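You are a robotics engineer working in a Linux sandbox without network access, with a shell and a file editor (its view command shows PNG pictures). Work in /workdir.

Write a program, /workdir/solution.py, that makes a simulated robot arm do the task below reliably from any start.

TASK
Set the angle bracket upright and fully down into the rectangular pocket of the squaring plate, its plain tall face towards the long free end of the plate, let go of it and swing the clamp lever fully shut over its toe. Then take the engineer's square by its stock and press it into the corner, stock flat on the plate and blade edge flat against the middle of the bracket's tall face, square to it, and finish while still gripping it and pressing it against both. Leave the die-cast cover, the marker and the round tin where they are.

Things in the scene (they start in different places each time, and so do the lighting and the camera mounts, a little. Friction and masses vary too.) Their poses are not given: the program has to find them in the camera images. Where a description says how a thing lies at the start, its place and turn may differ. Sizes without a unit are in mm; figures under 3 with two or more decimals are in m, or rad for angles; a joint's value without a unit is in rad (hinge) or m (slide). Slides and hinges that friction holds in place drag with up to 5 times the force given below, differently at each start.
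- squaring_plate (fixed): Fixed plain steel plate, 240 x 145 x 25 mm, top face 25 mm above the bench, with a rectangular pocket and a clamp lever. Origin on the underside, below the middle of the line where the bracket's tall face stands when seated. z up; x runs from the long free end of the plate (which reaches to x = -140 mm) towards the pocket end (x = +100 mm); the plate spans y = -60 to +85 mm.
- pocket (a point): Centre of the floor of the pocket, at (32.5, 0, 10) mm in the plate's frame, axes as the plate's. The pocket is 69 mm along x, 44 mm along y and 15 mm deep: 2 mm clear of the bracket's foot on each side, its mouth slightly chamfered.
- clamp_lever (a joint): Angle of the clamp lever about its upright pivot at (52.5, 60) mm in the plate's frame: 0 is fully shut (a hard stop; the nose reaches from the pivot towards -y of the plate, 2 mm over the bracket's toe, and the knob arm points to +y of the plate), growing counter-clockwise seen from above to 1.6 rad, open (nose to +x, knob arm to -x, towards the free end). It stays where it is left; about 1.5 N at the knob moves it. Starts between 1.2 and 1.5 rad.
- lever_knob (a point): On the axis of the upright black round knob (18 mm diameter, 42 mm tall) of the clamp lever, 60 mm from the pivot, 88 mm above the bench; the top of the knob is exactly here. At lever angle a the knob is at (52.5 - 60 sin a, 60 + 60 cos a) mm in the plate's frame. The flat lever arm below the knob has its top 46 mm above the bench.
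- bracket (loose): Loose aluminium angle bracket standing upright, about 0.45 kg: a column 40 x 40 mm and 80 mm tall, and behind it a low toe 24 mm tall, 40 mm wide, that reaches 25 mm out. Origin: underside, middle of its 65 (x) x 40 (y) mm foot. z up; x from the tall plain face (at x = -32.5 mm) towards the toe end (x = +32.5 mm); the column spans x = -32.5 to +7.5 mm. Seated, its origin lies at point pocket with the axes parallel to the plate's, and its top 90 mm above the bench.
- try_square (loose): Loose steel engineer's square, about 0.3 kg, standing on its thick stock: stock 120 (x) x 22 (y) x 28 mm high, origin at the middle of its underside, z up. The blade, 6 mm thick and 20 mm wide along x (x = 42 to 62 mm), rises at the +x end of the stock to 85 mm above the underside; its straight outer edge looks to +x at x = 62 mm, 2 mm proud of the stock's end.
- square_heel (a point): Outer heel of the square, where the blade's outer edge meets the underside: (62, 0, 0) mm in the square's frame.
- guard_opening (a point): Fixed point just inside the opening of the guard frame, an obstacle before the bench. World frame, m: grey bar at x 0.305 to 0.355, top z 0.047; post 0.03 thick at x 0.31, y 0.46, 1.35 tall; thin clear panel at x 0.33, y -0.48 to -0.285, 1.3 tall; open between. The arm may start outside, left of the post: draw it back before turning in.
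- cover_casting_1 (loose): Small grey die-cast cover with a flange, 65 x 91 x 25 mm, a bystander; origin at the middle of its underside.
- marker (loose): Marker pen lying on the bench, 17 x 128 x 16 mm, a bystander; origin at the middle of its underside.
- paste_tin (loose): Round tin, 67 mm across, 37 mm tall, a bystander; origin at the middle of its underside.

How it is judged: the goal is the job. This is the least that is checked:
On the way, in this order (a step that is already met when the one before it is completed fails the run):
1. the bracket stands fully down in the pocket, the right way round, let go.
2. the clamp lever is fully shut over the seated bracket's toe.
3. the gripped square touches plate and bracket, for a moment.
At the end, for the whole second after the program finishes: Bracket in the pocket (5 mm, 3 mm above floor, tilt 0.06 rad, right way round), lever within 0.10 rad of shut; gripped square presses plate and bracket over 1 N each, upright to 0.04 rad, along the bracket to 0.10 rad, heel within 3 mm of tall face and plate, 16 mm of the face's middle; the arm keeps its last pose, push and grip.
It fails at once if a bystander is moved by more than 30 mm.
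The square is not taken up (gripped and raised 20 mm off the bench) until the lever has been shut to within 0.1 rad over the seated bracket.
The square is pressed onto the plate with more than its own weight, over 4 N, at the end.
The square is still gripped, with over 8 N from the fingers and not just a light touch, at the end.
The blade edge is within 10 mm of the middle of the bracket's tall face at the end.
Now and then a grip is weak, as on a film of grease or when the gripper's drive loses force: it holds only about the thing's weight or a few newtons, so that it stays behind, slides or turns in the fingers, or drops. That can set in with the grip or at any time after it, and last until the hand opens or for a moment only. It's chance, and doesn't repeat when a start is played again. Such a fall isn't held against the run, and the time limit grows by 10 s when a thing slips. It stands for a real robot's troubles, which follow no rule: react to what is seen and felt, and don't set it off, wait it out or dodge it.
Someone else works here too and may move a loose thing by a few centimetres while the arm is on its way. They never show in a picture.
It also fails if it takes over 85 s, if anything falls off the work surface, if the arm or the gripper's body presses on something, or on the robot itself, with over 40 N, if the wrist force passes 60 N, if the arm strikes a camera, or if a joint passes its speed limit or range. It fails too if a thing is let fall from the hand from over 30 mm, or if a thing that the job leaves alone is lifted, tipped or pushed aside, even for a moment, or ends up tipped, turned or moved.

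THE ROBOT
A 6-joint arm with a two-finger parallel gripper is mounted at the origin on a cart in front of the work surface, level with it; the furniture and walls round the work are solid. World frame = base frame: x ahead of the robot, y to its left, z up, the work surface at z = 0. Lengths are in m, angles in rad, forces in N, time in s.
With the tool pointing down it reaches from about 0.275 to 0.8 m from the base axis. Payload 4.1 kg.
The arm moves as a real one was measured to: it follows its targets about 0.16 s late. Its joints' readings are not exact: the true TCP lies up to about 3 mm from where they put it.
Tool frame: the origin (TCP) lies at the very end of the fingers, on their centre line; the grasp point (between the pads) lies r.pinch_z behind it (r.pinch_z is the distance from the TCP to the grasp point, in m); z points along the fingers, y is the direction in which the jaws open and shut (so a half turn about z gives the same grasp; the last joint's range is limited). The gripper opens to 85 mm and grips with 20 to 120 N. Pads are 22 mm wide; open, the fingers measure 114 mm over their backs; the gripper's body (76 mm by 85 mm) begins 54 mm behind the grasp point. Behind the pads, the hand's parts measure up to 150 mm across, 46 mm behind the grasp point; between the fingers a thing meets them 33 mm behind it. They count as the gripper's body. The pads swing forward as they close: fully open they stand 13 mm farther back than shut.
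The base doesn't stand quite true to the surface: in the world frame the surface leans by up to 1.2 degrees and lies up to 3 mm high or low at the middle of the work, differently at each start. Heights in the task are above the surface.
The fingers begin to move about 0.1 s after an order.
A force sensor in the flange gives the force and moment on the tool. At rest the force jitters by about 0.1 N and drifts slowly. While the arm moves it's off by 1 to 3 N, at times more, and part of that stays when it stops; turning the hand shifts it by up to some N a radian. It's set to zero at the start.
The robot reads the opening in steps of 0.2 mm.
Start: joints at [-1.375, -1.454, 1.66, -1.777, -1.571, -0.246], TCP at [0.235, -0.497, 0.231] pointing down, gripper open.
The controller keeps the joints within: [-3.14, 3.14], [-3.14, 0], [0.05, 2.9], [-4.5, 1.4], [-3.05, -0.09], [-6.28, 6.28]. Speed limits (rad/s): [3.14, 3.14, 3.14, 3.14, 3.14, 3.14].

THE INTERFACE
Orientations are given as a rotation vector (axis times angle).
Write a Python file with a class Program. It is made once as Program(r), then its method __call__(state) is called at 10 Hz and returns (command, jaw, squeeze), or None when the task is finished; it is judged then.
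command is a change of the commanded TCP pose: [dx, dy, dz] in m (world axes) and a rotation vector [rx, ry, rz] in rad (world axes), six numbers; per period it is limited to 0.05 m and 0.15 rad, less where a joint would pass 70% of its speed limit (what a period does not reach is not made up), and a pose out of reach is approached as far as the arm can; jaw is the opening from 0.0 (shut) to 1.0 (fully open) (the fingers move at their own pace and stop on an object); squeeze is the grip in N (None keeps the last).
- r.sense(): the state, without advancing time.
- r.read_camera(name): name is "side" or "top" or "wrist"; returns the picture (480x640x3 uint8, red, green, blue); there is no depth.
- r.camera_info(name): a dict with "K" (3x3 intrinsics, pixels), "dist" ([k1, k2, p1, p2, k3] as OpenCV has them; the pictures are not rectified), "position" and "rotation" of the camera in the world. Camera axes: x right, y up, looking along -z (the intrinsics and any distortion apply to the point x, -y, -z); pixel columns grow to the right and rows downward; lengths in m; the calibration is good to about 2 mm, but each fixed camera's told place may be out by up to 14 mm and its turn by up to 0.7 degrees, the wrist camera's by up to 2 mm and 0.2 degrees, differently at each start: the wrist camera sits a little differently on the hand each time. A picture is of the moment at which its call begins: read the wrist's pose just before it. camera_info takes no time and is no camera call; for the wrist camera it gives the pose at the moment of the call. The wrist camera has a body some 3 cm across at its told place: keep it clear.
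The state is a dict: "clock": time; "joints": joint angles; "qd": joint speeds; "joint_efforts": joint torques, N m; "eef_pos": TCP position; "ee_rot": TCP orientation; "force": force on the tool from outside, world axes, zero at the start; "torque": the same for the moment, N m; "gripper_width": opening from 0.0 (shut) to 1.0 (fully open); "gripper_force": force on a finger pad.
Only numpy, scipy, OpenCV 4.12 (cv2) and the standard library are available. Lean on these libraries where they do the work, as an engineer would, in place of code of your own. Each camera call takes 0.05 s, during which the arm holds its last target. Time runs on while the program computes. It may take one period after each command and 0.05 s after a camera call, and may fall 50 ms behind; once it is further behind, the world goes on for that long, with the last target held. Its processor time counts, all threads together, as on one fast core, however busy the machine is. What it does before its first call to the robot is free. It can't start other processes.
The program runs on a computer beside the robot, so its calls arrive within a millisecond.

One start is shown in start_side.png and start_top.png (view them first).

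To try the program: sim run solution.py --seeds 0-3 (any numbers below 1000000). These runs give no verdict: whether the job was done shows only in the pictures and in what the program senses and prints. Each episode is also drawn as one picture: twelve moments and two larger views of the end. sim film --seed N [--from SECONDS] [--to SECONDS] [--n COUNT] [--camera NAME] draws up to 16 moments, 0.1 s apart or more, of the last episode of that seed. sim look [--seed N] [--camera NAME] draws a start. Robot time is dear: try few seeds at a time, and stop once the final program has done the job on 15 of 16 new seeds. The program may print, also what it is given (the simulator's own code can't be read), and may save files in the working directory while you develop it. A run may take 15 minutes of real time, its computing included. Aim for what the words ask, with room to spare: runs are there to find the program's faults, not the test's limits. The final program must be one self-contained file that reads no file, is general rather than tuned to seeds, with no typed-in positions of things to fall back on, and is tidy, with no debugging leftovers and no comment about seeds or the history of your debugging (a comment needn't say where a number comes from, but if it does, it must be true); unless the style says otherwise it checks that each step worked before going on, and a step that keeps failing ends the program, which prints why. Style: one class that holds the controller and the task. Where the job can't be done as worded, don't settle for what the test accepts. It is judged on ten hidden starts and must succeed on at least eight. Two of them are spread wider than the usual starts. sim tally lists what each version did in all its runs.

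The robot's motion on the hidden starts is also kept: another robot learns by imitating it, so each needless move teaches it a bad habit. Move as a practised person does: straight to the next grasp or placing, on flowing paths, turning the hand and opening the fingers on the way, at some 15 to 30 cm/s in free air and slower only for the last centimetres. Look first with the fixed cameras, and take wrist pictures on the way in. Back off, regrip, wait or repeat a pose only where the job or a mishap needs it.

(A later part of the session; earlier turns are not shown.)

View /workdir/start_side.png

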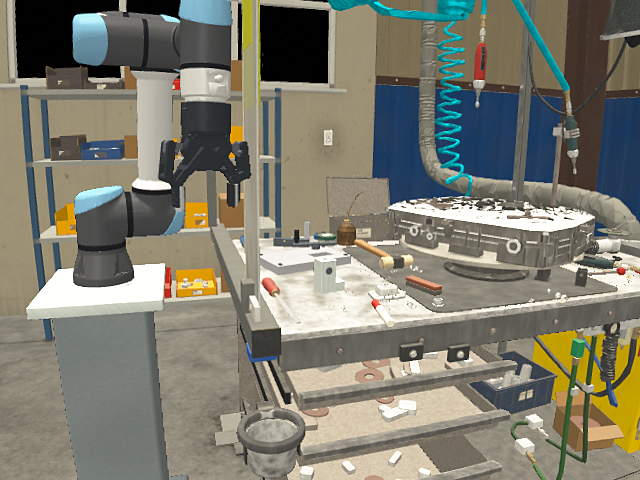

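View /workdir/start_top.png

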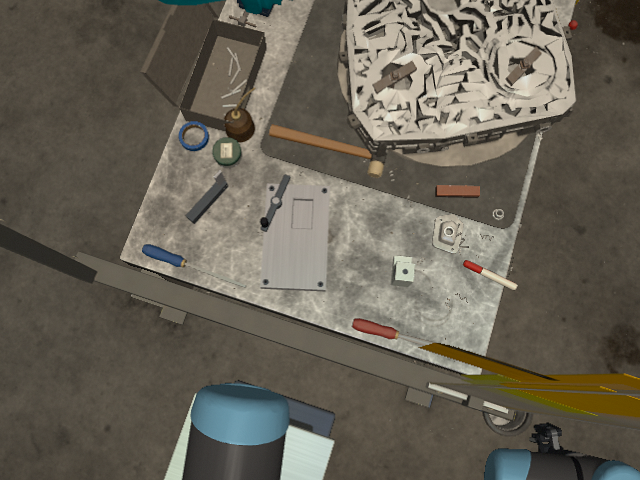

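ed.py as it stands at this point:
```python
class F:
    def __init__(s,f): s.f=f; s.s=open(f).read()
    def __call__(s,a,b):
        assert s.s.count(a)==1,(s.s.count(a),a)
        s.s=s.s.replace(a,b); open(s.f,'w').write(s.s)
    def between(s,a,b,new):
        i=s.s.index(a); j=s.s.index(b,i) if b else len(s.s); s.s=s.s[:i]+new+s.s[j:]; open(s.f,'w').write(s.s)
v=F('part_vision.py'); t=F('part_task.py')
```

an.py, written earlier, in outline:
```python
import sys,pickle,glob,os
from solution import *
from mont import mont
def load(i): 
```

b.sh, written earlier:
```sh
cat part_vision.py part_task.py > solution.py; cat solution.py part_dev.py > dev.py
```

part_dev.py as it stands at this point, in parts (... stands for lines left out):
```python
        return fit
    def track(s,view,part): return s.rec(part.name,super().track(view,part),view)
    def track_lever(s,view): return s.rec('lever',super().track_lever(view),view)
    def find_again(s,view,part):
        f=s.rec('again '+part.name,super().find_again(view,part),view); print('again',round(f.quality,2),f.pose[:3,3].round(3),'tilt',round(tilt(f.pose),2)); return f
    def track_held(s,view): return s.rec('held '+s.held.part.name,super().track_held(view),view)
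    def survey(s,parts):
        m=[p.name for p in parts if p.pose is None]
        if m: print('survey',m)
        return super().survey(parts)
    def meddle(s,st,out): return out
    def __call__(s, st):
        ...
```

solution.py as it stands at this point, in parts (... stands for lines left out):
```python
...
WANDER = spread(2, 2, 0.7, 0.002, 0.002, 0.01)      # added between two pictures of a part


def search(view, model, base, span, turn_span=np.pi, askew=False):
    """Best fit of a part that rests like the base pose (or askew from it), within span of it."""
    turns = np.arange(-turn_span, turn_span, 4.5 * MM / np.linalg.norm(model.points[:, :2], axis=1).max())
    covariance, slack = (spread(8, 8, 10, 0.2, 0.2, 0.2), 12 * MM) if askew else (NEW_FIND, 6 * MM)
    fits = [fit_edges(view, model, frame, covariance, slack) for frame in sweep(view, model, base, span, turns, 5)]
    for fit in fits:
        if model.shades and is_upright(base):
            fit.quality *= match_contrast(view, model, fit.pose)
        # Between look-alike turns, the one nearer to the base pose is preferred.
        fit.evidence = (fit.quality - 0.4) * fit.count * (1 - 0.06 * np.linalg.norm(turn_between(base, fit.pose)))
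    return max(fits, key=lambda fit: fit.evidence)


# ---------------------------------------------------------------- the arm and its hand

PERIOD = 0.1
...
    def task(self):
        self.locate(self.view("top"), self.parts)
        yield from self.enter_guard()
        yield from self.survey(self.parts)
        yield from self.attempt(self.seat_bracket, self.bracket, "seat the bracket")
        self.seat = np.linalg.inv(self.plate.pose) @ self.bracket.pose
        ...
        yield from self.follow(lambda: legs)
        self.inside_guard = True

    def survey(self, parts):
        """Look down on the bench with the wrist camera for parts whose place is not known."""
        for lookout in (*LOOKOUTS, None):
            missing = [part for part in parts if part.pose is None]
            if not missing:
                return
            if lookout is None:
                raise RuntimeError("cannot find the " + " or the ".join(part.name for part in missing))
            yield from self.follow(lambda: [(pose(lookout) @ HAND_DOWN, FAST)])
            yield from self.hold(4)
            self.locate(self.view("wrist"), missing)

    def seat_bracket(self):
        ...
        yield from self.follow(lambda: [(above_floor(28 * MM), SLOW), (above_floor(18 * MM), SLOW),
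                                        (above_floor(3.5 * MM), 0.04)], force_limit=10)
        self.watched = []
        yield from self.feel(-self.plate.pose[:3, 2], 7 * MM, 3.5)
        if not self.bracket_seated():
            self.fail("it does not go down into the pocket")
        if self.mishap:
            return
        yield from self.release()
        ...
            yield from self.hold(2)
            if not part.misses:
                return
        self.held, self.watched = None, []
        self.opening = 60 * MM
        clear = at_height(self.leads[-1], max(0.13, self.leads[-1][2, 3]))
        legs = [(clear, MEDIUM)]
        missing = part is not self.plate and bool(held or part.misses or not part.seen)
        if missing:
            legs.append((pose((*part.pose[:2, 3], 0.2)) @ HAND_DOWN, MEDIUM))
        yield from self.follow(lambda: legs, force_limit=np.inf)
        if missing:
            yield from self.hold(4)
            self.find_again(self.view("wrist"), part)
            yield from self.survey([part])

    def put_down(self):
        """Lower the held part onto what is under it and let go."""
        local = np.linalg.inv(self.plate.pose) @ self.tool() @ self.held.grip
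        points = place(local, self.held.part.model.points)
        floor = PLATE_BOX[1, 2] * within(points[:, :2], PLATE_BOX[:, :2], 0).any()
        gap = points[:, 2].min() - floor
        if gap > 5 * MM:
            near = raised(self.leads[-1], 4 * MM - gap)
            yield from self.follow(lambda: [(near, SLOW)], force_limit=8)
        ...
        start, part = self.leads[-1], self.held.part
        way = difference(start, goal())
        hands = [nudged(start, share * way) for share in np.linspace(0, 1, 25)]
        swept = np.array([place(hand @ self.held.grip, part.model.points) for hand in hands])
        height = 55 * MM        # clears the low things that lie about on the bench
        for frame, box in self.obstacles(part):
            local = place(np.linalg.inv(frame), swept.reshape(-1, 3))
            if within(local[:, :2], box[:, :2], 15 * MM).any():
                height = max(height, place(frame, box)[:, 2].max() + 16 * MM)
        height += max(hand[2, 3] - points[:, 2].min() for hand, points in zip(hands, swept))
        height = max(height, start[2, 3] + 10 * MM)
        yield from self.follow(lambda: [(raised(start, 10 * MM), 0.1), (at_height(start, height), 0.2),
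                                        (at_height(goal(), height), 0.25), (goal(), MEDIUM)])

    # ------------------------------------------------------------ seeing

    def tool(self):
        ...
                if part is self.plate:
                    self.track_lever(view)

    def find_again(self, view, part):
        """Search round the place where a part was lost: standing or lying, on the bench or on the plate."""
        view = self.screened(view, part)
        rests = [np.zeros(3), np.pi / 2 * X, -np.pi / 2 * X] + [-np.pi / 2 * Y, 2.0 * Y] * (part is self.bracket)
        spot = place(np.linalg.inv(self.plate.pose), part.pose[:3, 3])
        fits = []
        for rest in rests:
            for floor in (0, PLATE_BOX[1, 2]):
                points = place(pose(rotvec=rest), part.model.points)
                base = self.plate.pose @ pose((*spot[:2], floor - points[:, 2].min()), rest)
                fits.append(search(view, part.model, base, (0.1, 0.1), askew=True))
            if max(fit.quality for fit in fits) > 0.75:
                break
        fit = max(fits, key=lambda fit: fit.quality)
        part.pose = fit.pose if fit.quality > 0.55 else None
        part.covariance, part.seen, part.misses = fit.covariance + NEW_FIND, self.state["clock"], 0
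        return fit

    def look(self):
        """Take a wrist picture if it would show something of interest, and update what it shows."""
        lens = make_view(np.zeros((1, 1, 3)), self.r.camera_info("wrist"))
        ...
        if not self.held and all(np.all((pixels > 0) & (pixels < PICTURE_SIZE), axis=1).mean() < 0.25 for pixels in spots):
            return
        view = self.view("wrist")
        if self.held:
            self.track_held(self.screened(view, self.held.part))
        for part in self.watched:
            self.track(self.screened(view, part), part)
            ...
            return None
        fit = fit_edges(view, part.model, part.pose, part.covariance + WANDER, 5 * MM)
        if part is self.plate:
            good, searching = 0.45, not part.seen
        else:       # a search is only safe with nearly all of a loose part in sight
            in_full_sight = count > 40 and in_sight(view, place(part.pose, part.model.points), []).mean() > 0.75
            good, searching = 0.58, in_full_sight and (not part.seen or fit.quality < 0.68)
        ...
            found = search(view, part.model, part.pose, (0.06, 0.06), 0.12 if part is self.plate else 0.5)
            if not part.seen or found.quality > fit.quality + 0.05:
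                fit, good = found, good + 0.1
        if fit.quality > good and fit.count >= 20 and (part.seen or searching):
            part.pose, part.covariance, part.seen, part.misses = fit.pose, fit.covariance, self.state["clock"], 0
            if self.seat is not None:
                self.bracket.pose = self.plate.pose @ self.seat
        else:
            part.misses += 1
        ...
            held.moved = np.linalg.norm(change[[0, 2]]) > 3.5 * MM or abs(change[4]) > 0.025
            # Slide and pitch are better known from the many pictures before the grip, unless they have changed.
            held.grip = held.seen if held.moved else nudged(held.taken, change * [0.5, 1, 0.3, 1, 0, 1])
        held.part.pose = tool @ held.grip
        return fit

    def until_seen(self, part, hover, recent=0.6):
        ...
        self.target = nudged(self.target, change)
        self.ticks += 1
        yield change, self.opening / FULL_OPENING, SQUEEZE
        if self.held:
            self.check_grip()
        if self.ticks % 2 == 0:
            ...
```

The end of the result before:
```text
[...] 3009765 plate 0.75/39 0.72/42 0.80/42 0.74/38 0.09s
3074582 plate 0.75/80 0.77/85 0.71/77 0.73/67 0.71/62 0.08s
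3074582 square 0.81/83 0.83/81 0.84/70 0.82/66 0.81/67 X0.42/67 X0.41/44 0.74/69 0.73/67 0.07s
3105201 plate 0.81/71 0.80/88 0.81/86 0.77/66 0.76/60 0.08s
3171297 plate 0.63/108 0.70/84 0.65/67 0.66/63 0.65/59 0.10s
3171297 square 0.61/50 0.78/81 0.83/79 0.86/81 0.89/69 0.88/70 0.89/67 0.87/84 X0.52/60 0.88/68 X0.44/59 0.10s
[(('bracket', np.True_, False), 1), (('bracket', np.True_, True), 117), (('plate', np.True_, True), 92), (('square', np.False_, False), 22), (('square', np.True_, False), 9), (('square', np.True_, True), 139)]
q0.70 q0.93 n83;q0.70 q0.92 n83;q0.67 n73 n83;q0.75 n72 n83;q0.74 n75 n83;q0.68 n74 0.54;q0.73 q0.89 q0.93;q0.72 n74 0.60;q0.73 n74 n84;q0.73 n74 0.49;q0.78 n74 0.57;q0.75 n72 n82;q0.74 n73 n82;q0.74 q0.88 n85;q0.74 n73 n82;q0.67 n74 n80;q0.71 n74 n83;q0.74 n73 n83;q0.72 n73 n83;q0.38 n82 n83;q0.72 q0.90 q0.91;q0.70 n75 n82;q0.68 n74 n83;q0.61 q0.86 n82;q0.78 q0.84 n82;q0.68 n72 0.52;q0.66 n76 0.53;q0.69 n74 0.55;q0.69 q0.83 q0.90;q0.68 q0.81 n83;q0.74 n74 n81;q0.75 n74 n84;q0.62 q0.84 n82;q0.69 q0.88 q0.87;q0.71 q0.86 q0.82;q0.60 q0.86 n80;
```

```bash
cd /workdir; cat > part_drop.py <<'E'
_Q = Program
class Program(_Q):
    WHO='@WHO@'
    def meddle(s,st,out):
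        h=s.held
        if not hasattr(s,'drop'): s.drop=None
        if s.drop is None and h and h.part.name==s.WHO:
            y=place(np.linalg.inv(s.plate.pose),h.part.pose[:3,3]*0+st['eef_pos'])[1]
            if -0.105<y<0.135 and st['eef_pos'][2]>.055: s.drop=3; print('forced drop',round(st['clock'],2),round(y,3))
        if s.drop:
            s.drop-=1; return (out[0],(h.width+.012)/.085 if h and s.drop>0 else out[1],out[2])
        return out
E
sed 's/@WHO@/bracket/' part_drop.py | cat dev.py - > dropb.py; sed 's/@WHO@/square/' part_drop.py | cat dev.py - > drops.py; sim run dropb.py --seeds 7,10 | grep -v drawn;  sim run drops.py --seeds 8,19 | grep -v drawn
```

```text
seed 7: stopped at 6.79 s: the force at the wrist passed 60 N (6.79 s, 0.63 s of it while the program computed)
  peaks (forces smoothed over 0.04 s; joint_speed as a share of its limit): {'wrist_N': 62.68, 'joint_speed': 0.32}
  printed:
    id 2741958
    forced drop 6.23 -0.092
    weak bracket 6.48 g 0
    6.7 s: trying again to seat the bracket, as the hand met something on its way
    moved bracket 6.73 g 37
seed 10: ran (12.92 s, 0.82 s of it while the program computed)
  peaks (forces smoothed over 0.04 s; joint_speed as a share of its limit): {'wrist_N': 5.18, 'joint_speed': 0.32}
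  printed:
    id 3009290
    forced drop 6.94 0.123
    weak bracket 7.19 g 0
    7.4 s: trying again to seat the bracket, as it slipped out of the fingers
    again 0.48 [ 0.703 -0.064  0.015] tilt 1.62
    survey ['bracket']
    Stopped at 11.5 s: cannot find the bracket
2 run
seed 8: ran (46.3 s, 2.15 s of it while the program computed)
  peaks (forces smoothed over 0.04 s; joint_speed as a share of its limit): {'wrist_N': 24.74, 'joint_speed': 0.43}; upsets: ['bracket was moved 16 mm at 3.1 s']
  printed:
    id 2771974
    forced drop 16.58 0.107
    weak square 16.83 g 0
    17.1 s: trying again to press the square into the corner, as it slipped out of the fingers
    again 0.65 [0.486 0.036 0.038] tilt 0.13
    24.9 s: trying again to press the square into the corner, as the square is not where it was
    again 0.65 [0.478 0.038 0.022] tilt 0.14
    34.5 s: trying again to press the square into the corner, as the square is not where it was
    again 0.85 [0.48  0.038 0.024] tilt 0.01
    END [ 2.9 -0.1  1.1] [-0.     0.003 -0.   ] seat [-0.2  0.1 -0.1] lever 0.002 F [ 13.9  -1.3 -14.2] g 83 margin 0.044
seed 19: ran (21.22 s, 0.28 s of it while the program computed)
  peaks (forces smoothed over 0.04 s; joint_speed as a share of its limit): {'wrist_N': 5.62, 'joint_speed': 0.32}
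  printed:
    id 2622790
    9.9 s: trying again to seat the bracket, as the plate is not where it was
    12.4 s: trying again to seat the bracket, as the plate is not where it was
    14.9 s: trying again to seat the bracket, as the plate is not where it was
    17.4 s: trying again to seat the bracket, as the plate is not where it was
    Stopped at 19.9 s: could not seat the bracket in 5 tries: the plate is not where it was
2 run
```

```bash
cd /workdir; python3 an.py fits 2622790 6 11; python3 an.py pics 2622790 6.5 10 6; cp m.png m1.png; python3 an.py pics 3009290 6.8 12 6; cp m.png m2.png; python3 an.py pics 2771974 18 38 12; python3 an.py fits 2771974 18 38 | awk 'NR%2'; sim film --seed 7 --from 6 --to 6.8 --n 8 --camera wrist
```

View /workdir/m1.png

View /workdir/m2.png

View /workdir/m.png

```text
6.28 held bracket  q0.92 n49 [ 10.2   0.4 -39.6  -0.0   0.3  -0.0]
6.28 lever         q0.00 n0 [651.3 175.5  -0.4  -0.1   0.1 -11.0]
6.53 held bracket  q0.92 n49 [ 10.2   0.4 -39.5  -0.0   0.4  -0.0]
6.53 lever         q0.00 n0 [651.3 175.5  -0.4  -0.1   0.1 -11.0]
6.78 held bracket  q0.92 n49 [ 10.2   0.4 -39.5  -0.0   0.4  -0.0]
6.78 plate         q0.73 n21 [585.9 104.3  -1.9  -0.4   0.1 -12.5]
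6.78 lever         q0.00 n0 [650.2 151.5  -2.4  -0.4   0.1 -12.5]
7.03 held bracket  q0.91 n49 [ 10.2   0.4 -39.5  -0.0   0.4  -0.0]
7.03 plate         q0.47 n28 [586.0 104.8  -2.0  -0.5   0.1 -12.2]
7.03 lever         q0.74 n4 [650.0 152.3  -2.6   0.0   0.5  72.3]
7.28 held bracket  q0.92 n49 [ 10.2   0.4 -39.5  -0.0   0.3  -0.0]
7.28 plate         q0.40 n50 [588.1 105.9  -1.1  -0.4   0.1 -12.3]
7.53 held bracket  q0.90 n49 [ 10.2   0.4 -39.5  -0.0   0.4  -0.0]
7.53 plate         q0.29 n72 [588.4 103.4  -2.0  -0.6   0.3 -12.6]
7.78 held bracket  q0.88 n49 [ 10.2   0.4 -39.5  -0.0   0.4  -0.0]
7.78 plate         q0.21 n101 [587.2 104.8  -1.3  -0.5   0.1 -12.2]
8.03 held bracket  q0.89 n49 [ 10.2   0.5 -39.4   0.0   0.4  -0.0]
8.03 plate         q0.23 n83 [587.3 106.1  -0.9  -0.4   0.0 -12.3]
8.28 held bracket  q0.89 n49 [ 10.2   0.5 -39.4   0.0   0.4  -0.0]
8.28 plate         q0.17 n66 [588.0 107.7  -3.4  -0.2   0.3 -12.2]
8.53 held bracket  q0.93 n49 [ 10.2   0.4 -39.5  -0.0   0.4  -0.0]
8.53 plate         q0.14 n60 [586.8 107.9  -5.3  -0.0   0.4 -12.4]
8.78 held bracket  q0.88 n49 [ 10.2   0.5 -39.4   0.0   0.4  -0.0]
8.78 plate         q0.18 n58 [587.2 107.3  -5.3  -0.1   0.3 -12.2]
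9.03 held bracket  q0.89 n49 [ 10.2   0.5 -39.4   0.0   0.4  -0.0]
9.03 plate         q0.18 n58 [587.5 107.0  -4.8  -0.2   0.3 -12.0]
9.28 held bracket  q0.89 n49 [ 10.2   0.5 -39.4   0.0   0.4  -0.0]
9.28 plate         q0.18 n57 [587.3 107.2  -4.9  -0.1   0.3 -12.1]
9.53 held bracket  q0.88 n49 [ 10.2   0.5 -39.4   0.0   0.4  -0.0]
9.53 plate         q0.19 n56 [587.1 107.4  -5.0  -0.1   0.3 -12.2]
9.78 held bracket  q0.88 n49 [ 10.2   0.5 -39.4   0.0   0.4  -0.0]
9.78 plate         q0.18 n57 [587.4 107.1  -4.8  -0.1   0.3 -12.1]
10.03 held bracket  q0.88 n49 [ 10.2   0.5 -39.4   0.0   0.4  -0.0]
10.28 held bracket  q0.88 n49 [ 10.2   0.5 -39.4   0.0   0.4  -0.0]
10.53 held bracket  q0.87 n49 [ 10.2   0.6 -39.3   0.1   0.4   0.0]
10.78 held bracket  q0.86 n49 [ 10.2   0.6 -39.3   0.1   0.4   0.0]
10.78 plate         q0.16 n59 [585.9 106.9  -6.9  -0.1   0.4 -12.3]
18.63 again square  q0.65 n56 [486.5  36.3  38.5  -4.3   5.9 172.3]
19.83 square        q0.71 n40 [484.7  37.3  43.0  -4.2   6.5 172.5]
20.33 square        q0.37 n76 [484.9  39.0  38.7  -3.9   7.3 172.9]
20.83 square        q0.27 n84 [485.7  39.6  38.9  -3.9   7.2 173.2]
21.33 square        q0.26 n78 [486.6  39.9  38.6  -3.9   6.9 173.1]
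21.83 square        q0.34 n78 [448.5  44.3  34.6  -4.0   7.6 174.1]
22.39 square        q0.43 n76 [474.5  42.4  41.5  -4.0   7.5 173.5]
23.02 square        q0.49 n80 [485.7  38.7  36.1  -3.6   4.9 172.7]
23.52 square        q0.52 n64 [485.5  38.7  36.4  -3.9   5.2 172.7]
24.02 square        q0.52 n64 [485.5  38.7  36.5  -3.9   5.3 172.7]
24.52 square        q0.52 n64 [485.5  38.7  36.5  -3.9   5.3 172.7]
25.02 square        q0.53 n64 [485.5  38.7  36.5  -3.9   5.3 172.7]
29.09 square        q0.65 n70 [477.7  38.5  21.5   0.2  -7.8 173.0]
29.59 square        q0.67 n69 [477.1  37.7  21.1   0.1  -7.7 172.8]
30.15 square        q0.63 n56 [477.1  36.9  21.2   0.2  -7.7 172.3]
30.65 square        q0.74 n52 [477.8  36.3  21.4   0.3  -7.7 172.0]
31.15 square        q0.60 n68 [478.0  36.1  21.7   0.5  -7.6 171.8]
31.65 square        q0.57 n59 [478.4  36.3  21.8   0.5  -7.6 172.1]
32.15 square        q0.64 n69 [478.5  36.7  21.7   0.6  -7.5 172.1]
32.65 square        q0.42 n69 [479.2  37.3  22.0   0.6  -7.5 172.6]
33.15 square        q0.42 n69 [479.2  37.5  22.0   0.6  -7.5 172.6]
33.70 square        q0.42 n69 [479.3  37.4  22.0   0.6  -7.5 172.6]
34.20 square        q0.42 n69 [479.2  37.4  22.0   0.6  -7.5 172.6]
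34.70 square        q0.42 n69 [479.3  37.4  22.0   0.6  -7.5 172.6]
picture: /workdir/pics/part_2_7.png
```

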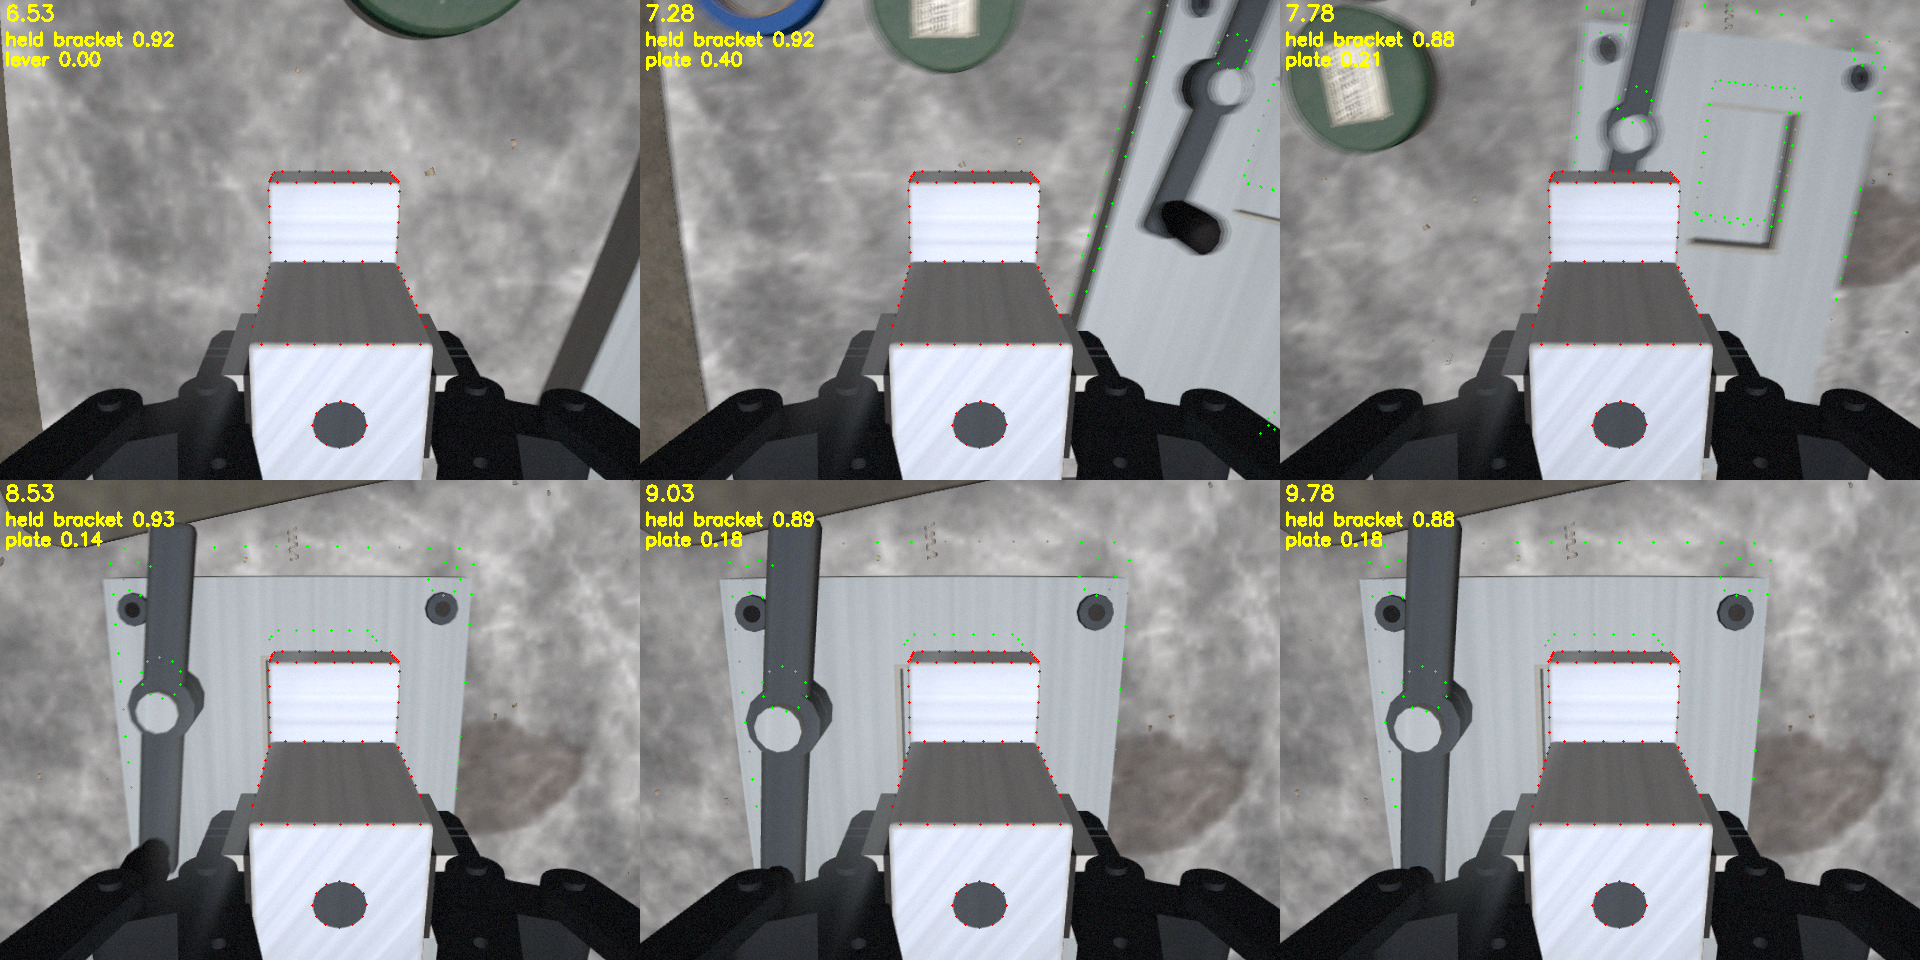

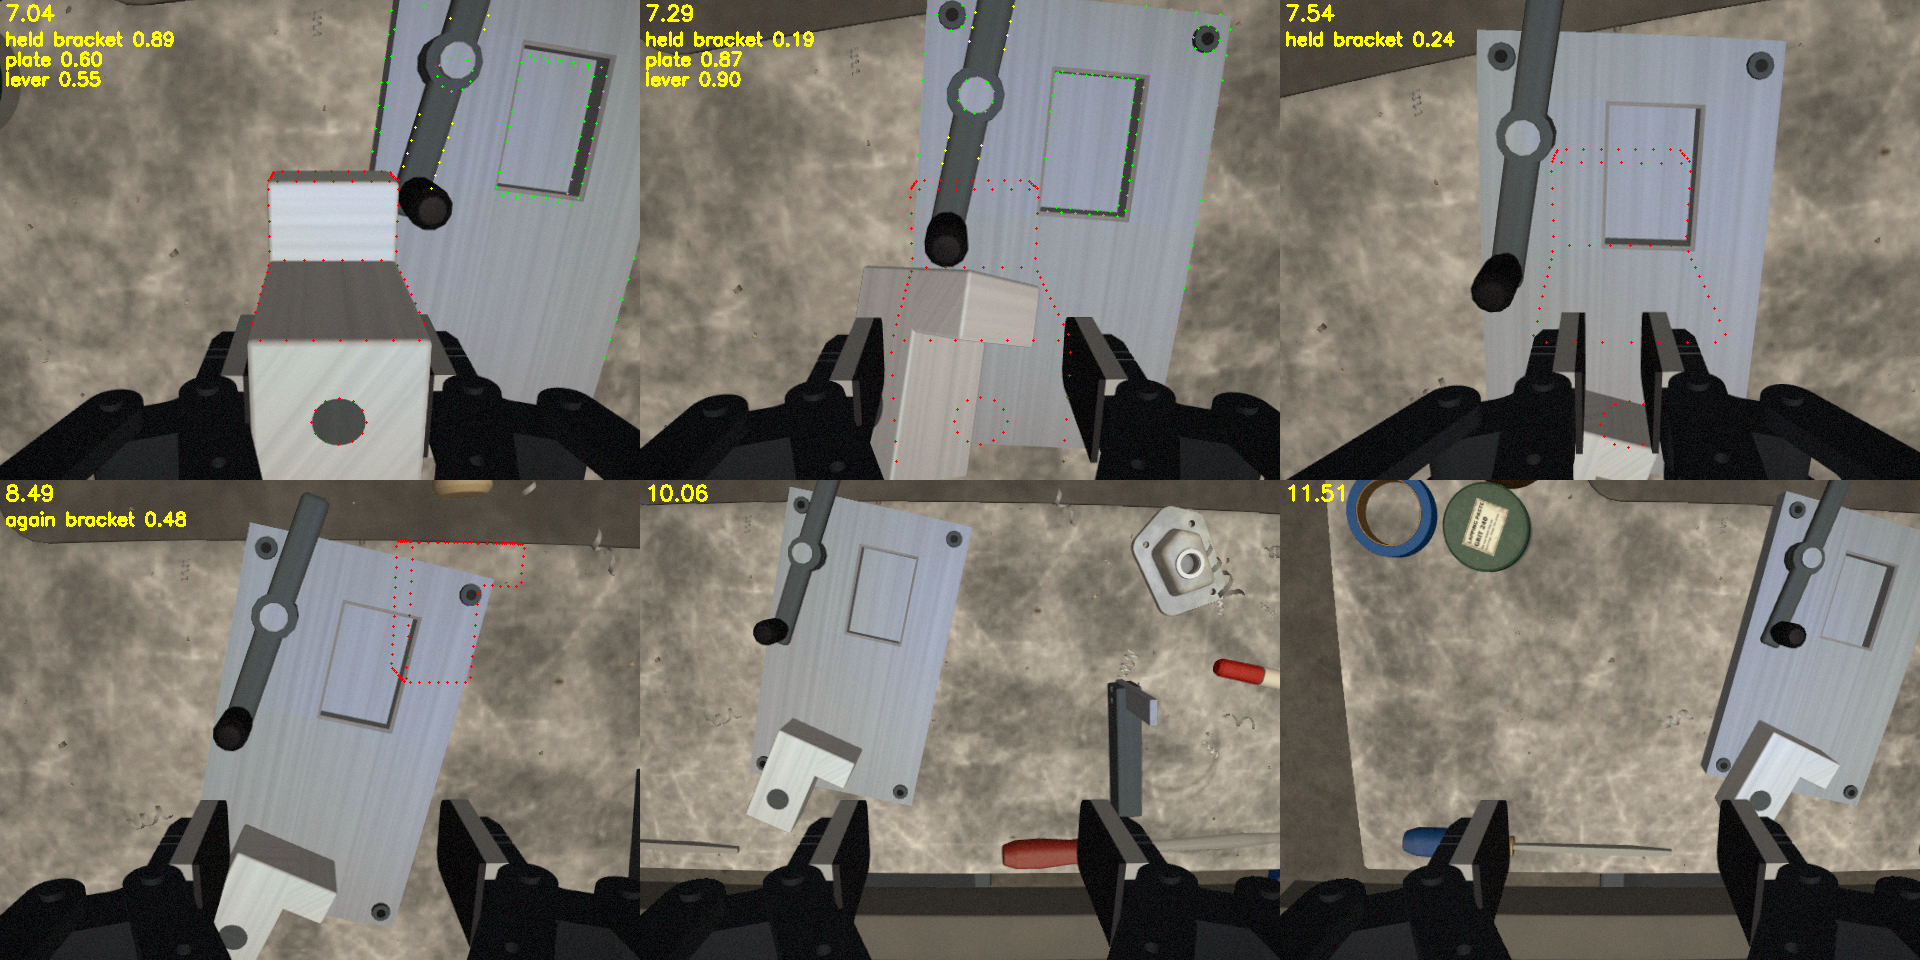

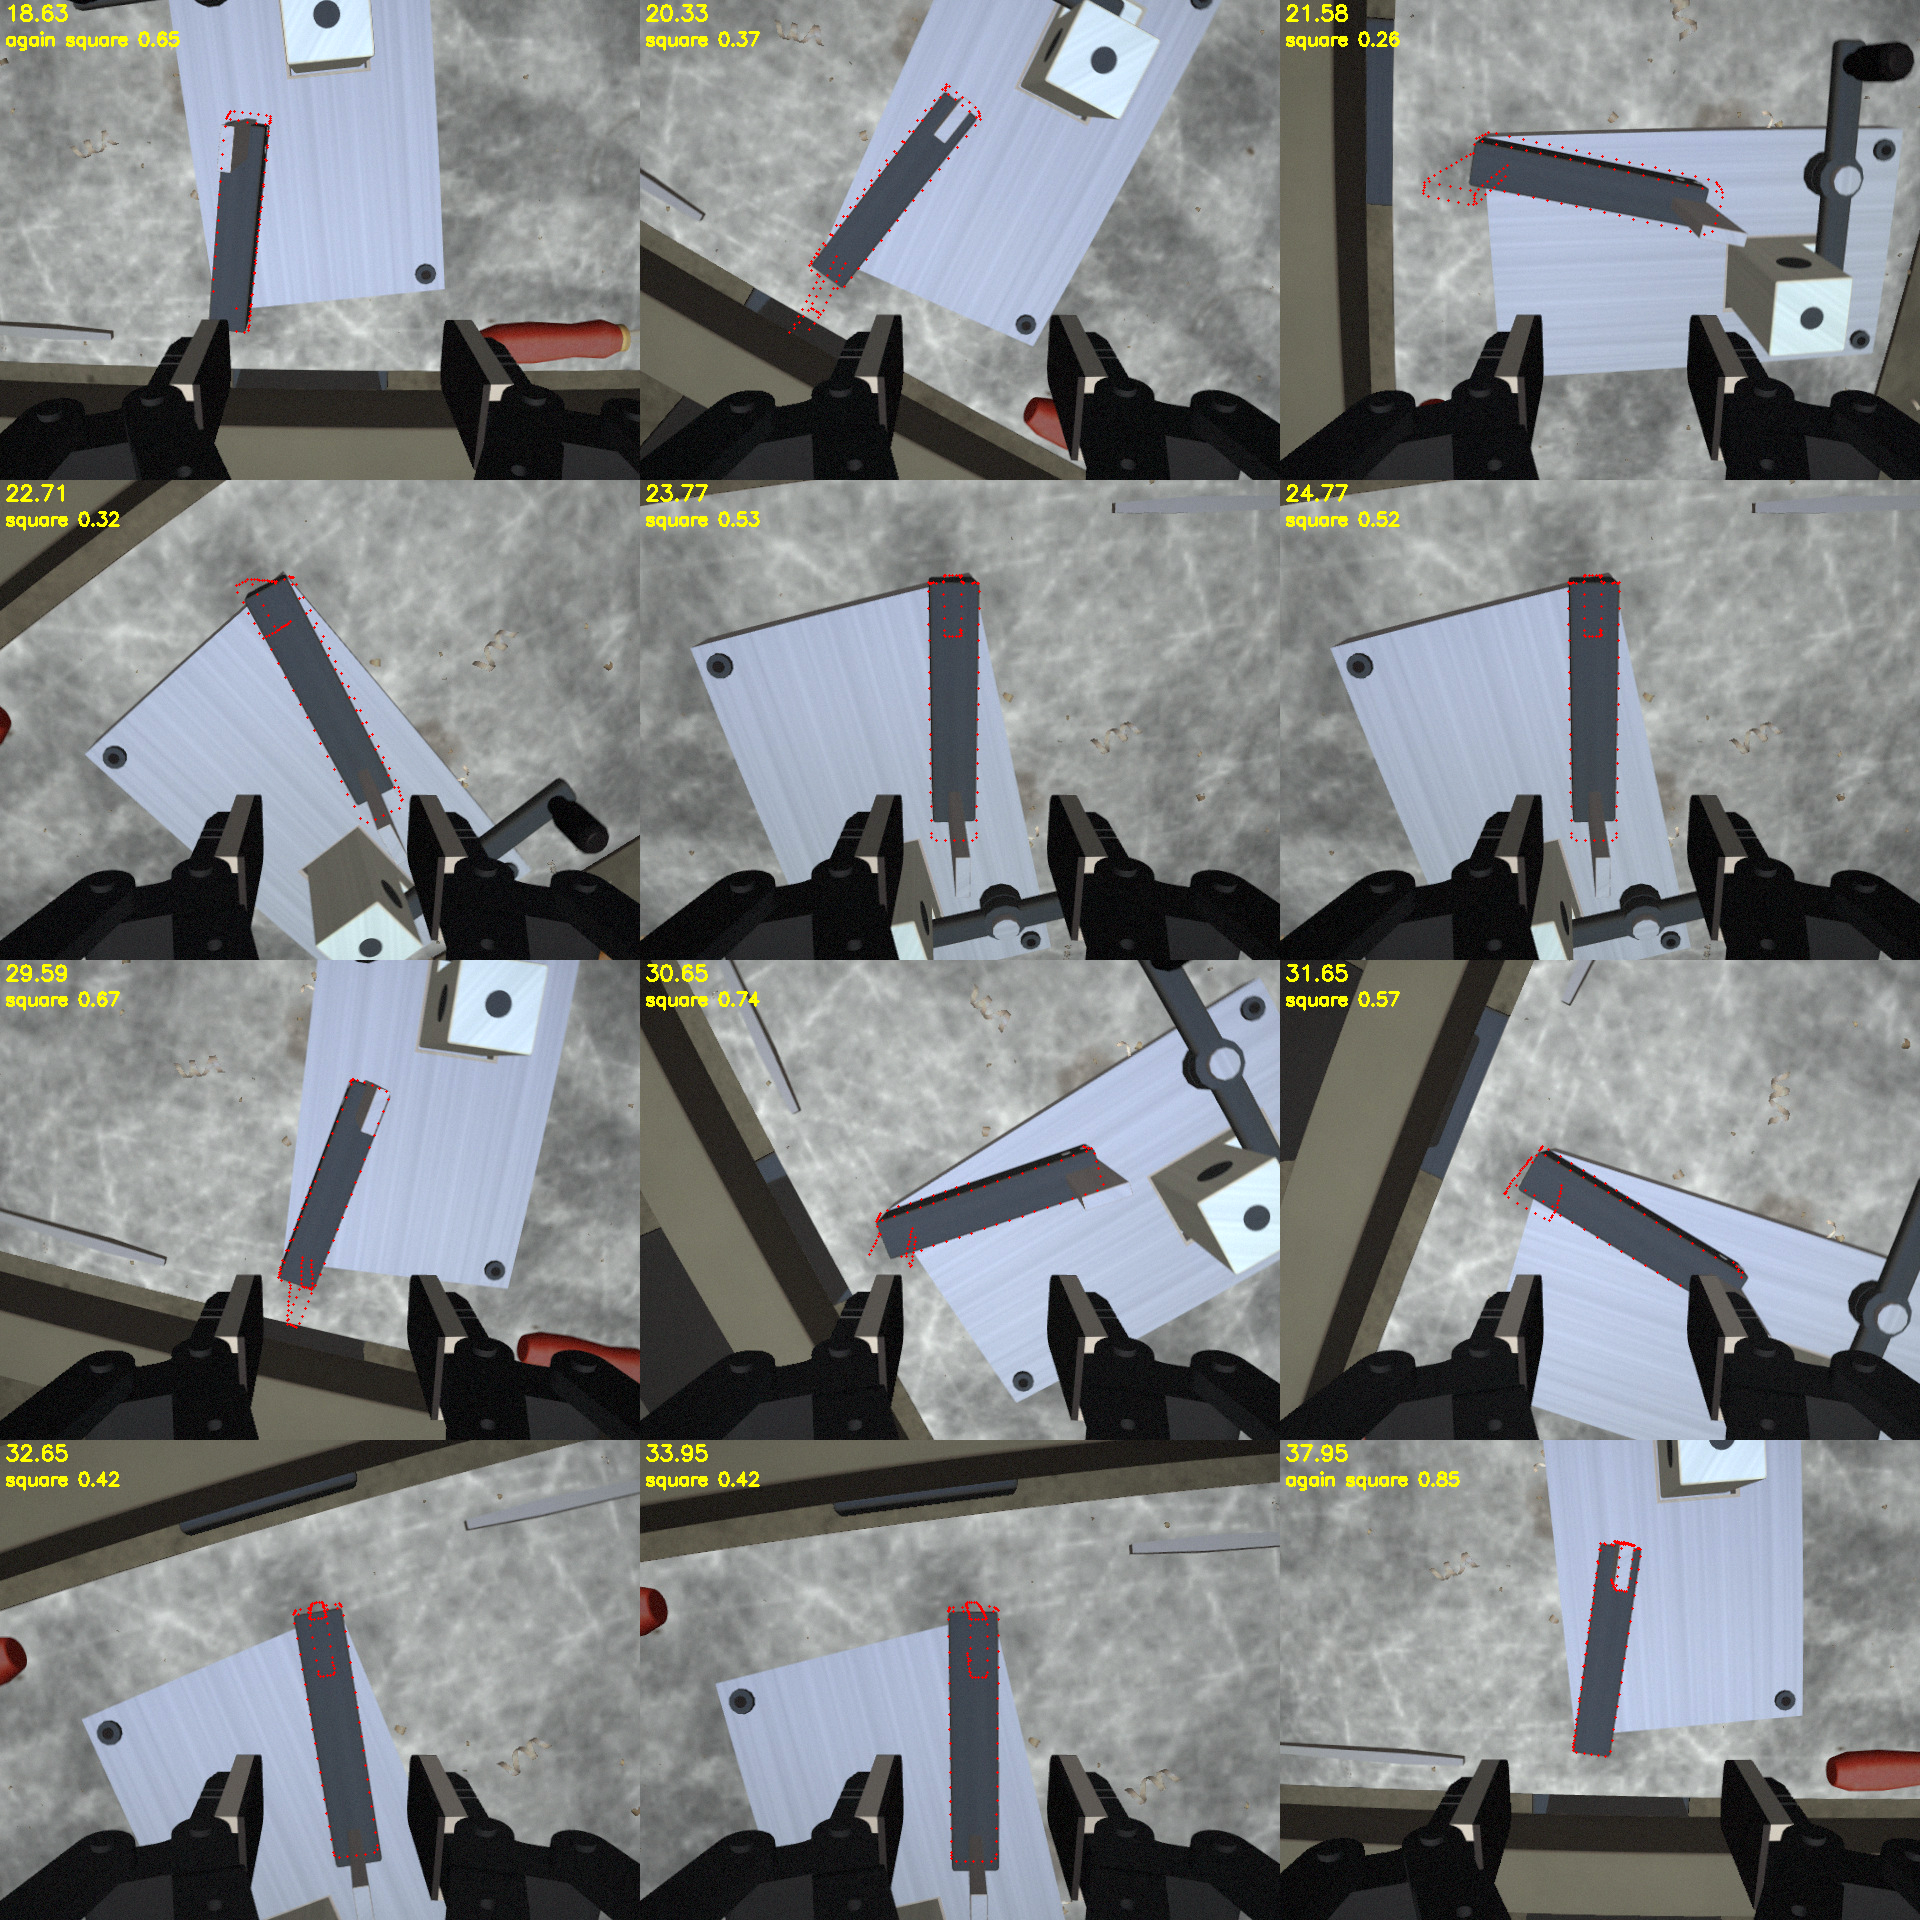

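```bash
cd /workdir; python3 - <<'E'
from ed import *
t.between("def search(","\n\n# -----",'''def search(view, model, base, span, turn_span=np.pi, askew=False):
    """Best fit of a part that rests like the base pose (or askew from it), within span of it."""
    turns = np.arange(-turn_span, turn_span, 4.5 * MM / np.linalg.norm(model.points[:, :2], axis=1).max())
    candidates = sweep(view, model, base, span, turns, 5)
    fits = [fit_edges(view, model, frame, NEW_FIND, 6 * MM) for frame in candidates]
    if askew:
        fits += [fit_edges(view, model, frame, spread(8, 8, 10, 0.2, 0.2, 0.2), 12 * MM) for frame in candidates]
    for fit in fits:
        if model.shades and is_upright(base):
            fit.quality *= match_contrast(view, model, fit.pose)
        # Between look-alike turns, the one nearer to the base pose is preferred.
        fit.evidence = (fit.quality - 0.4) * fit.count * (1 - 0.06 * np.linalg.norm(turn_between(base, fit.pose)))
    return max(fits, key=lambda fit: fit.evidence)
''')
t.between("    def find_again","    def look(",'''    def find_again(self, view, part):
        """Search the picture for a lost part: standing or lying, on the bench or on the plate."""
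        view = self.screened(view, part)
        rests = [np.zeros(3), np.pi / 2 * X, -np.pi / 2 * X] + [-np.pi / 2 * Y, 2.0 * Y] * (part is self.bracket)
        middle = place(np.linalg.inv(self.plate.pose), self.tool()[:3, 3] * [1, 1, 0] - 0.02 * X)
        fits = []
        for rest in rests:
            for floor in (0, PLATE_BOX[1, 2]):
                lowest = place(pose(rotvec=rest), part.model.points)[:, 2].min()
                base = self.plate.pose @ pose((*middle[:2], floor - lowest), rest)
                fits.append(search(view, part.model, base, (0.16, 0.2), askew=True))
            fit = max(fits, key=lambda fit: fit.evidence)
            if fit.quality > 0.78 and fit.count > 50:
                break
        if fit.quality > 0.66 and fit.count > 45:
            part.pose, part.covariance, part.seen, part.misses = fit.pose, fit.covariance + NEW_FIND, self.state["clock"], 0
        return fit

''')
t.between("        self.held, self.watched = None, []","    def put_down",'''        self.held, self.watched = None, []
        self.opening = 60 * MM
        clear = at_height(self.leads[-1], max(0.13, self.leads[-1][2, 3]))
        yield from self.follow(lambda: [(clear, MEDIUM)], force_limit=np.inf)
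        if part is self.plate or not (held or part.misses or not part.seen):
            return
        part.misses, self.opening = 1, FULL_OPENING
        for lookout in ((part.pose[0, 3] + 0.02, part.pose[1, 3], 0.26), *LOOKOUTS):
            yield from self.go_and_stop(pose(lookout) @ HAND_DOWN)
            self.find_again(self.view("wrist"), part)
            if not part.misses:
                return
        raise RuntimeError(f"cannot find the {part.name} again")

''')
t('''            yield from self.follow(lambda: [(pose(lookout) @ HAND_DOWN, FAST)])
            yield from self.hold(4)
''','''            yield from self.go_and_stop(pose(lookout) @ HAND_DOWN)
''')
t("    def feel(",'''    def go_and_stop(self, goal):
        yield from self.follow(lambda: [(goal, FAST)])
        yield from self.hold(5)

    def feel(''')
t("        yield from self.survey(self.parts)","        yield from self.survey()")
t("def survey(self, parts)","def survey(self)"); t("[part for part in parts if part.pose is None]","[part for part in self.parts if part.pose is None]")
t("        held.part.pose = tool @ held.grip\n","        if not held.misses:\n            held.part.pose = tool @ held.grip\n")
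t("        if not self.bracket_seated():\n            self.fail(\"it does not go","        if self.held:\n            self.bracket.pose = self.tool() @ self.held.grip\n        if not self.bracket_seated():\n            self.fail(\"it does not go")
t("        if self.held:\n            self.bracket.pose =","        self.bracket.pose =")
t("self.tool() @ self.held.grip\n        if not self.bracket_seated():\n            self.fail(\"it does not go down into the pocket\")\n        if self.mishap:\n            return\n","self.tool() @ self.held.grip\n        if not self.bracket_seated():\n            self.fail(\"it does not go down into the pocket\")\n            return\n")
t("7 * MM, 3.5)\n","7 * MM, 3.5)\n        if self.mishap:\n            return\n")
t("good, searching = 0.45, not part.seen\n","good, searching = 0.45, not part.seen or (fit.quality < 0.55 and self.seat is None)\n")
t('''        if fit.quality > good and fit.count >= 20 and (part.seen or searching):
''','''        pinned_down = fit.covariance[0, 0] + fit.covariance[1, 1] < (2.5 * MM) ** 2
        if fit.quality > good and fit.count >= 20 and pinned_down and (part.seen or searching):
''')
t.between("                height = max(height, place(frame","    # ------------------------------------------------------------ seeing",'''                height = max(height, place(frame, box)[:, 2].max() + 24 * MM)

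        def route():
            # The hand rises further if the part slides down or swings in the fingers.
            hanging = max(hand[2, 3] - place(hand @ self.held.grip, part.model.points)[:, 2].min() for hand in hands[::6])
            level = max(height + hanging, start[2, 3] + 10 * MM)
            return [(raised(start, 10 * MM), 0.1), (at_height(start, level), 0.2), (at_height(goal(), level), 0.25),
                    (goal(), MEDIUM)]

        yield from self.follow(route)

''')
t("swept = np.array([","swept = np.vstack([");t("swept.reshape(-1, 3)","swept")
d=F('part_dev.py'); d("def survey(s,parts):","def survey(s):"); d("for p in parts if","for p in s.parts if"); d("survey(parts)","survey()")
E
sh b.sh; cat > fa.py <<'E'
from an import *
import time
cv2.setNumThreads(1)
def test(i,name,times):
    L,V=load(i)
    for tt in times:
        v=min(V,key=lambda v:abs(v['st']['clock']-tt))
        class r:
            pinch_z=.0187; sense=lambda:v['st']; camera_info=lambda n:v['ci']; read_camera=lambda n:v['im']
        p=Program(r); l=L[-1]; p.plate.pose=l['plate']; p.plate.seen=1; p.lever.angle=l['lever']
        if name=='square': p.bracket.pose=l['bracket']; p.bracket.seen=1
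        t=time.process_time(); f=p.find_again(p.view('wrist'),getattr(p,name)); print(i,tt,round(f.quality,2),round(f.count),vec(f.pose),round(time.process_time()-t,2))
if __name__=='__main__':
  test('3009290','bracket',(10.06,11.5)); test('2771974','square',(18.63,29,37.95))
E
OMP_NUM_THREADS=1 python3 fa.py
sed 's/@WHO@/bracket/' part_drop.py | cat dev.py - > dropb.py; sed 's/@WHO@/square/' part_drop.py | cat dev.py - > drops.py; sim run dropb.py --seeds 10 | grep -v drawn;  sim run drops.py --seeds 19 | grep -v drawn
```

```text
3009290 10.06 0.51 53 [ 667.1 -275.4   15.0  -86.6    6.4  179.3] 1.18
3009290 11.5 0.6 46 [690.3 269.1  43.4  79.3  -0.2 158.3] 1.28
2771974 18.63 0.62 61 [385.2  -7.4  45.9 -92.3   1.4  90.1] 1.25
2771974 29 0.64 68 [477.0  38.7  19.4  -0.3  -7.7 173.1] 1.33
2771974 37.95 0.69 69 [477.3  38.4  20.2  -0.0  -6.4 172.9] 1.17
seed 10: ran (27.94 s, 3.79 s of it while the program computed)
  peaks (forces smoothed over 0.04 s; joint_speed as a share of its limit): {'wrist_N': 5.18, 'joint_speed': 0.32}
  printed:
    id 3009290
    forced drop 7.29 0.13
    weak bracket 7.54 g 0
    7.8 s: trying again to seat the bracket, as it slipped out of the fingers
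    again 0.9 [0.655 0.174 0.036] tilt 1.96
    again 0.48 [ 0.677 -0.1    0.052] tilt 1.5
    again 0.93 [0.654 0.173 0.036] tilt 1.96
    19.5 s: trying again to seat the bracket, as the bracket is not where it was
    21.9 s: trying again to seat the bracket, as the bracket is not where it was
    24.2 s: trying again to seat the bracket, as the bracket is not where it was
    Stopped at 26.6 s: could not seat the bracket in 5 tries: the bracket is not where it was
1 run
seed 19: ran (36.53 s, 1.23 s of it while the program computed)
  peaks (forces smoothed over 0.04 s; joint_speed as a share of its limit): {'wrist_N': 19.37, 'joint_speed': 0.41}
  printed:
    id 2622790
    18.6 s: trying again to press the square into the corner, as the square is not where it was
    again 0.89 [ 0.57  -0.132 -0.003] tilt 0.01
    forced drop 25.57 -0.089
    weak square 25.82 g 0
    26.1 s: trying again to press the square into the corner, as it slipped out of the fingers
    again 0.82 [0.494 0.094 0.023] tilt 0.01
    END [2.7 0.2 1.2] [ 0.     0.005 -0.001] seat [-0.2 -0.2 -0. ] lever 0.004 F [ 13.8   2.9 -15. ] g 83 margin 0.085
1 run
```

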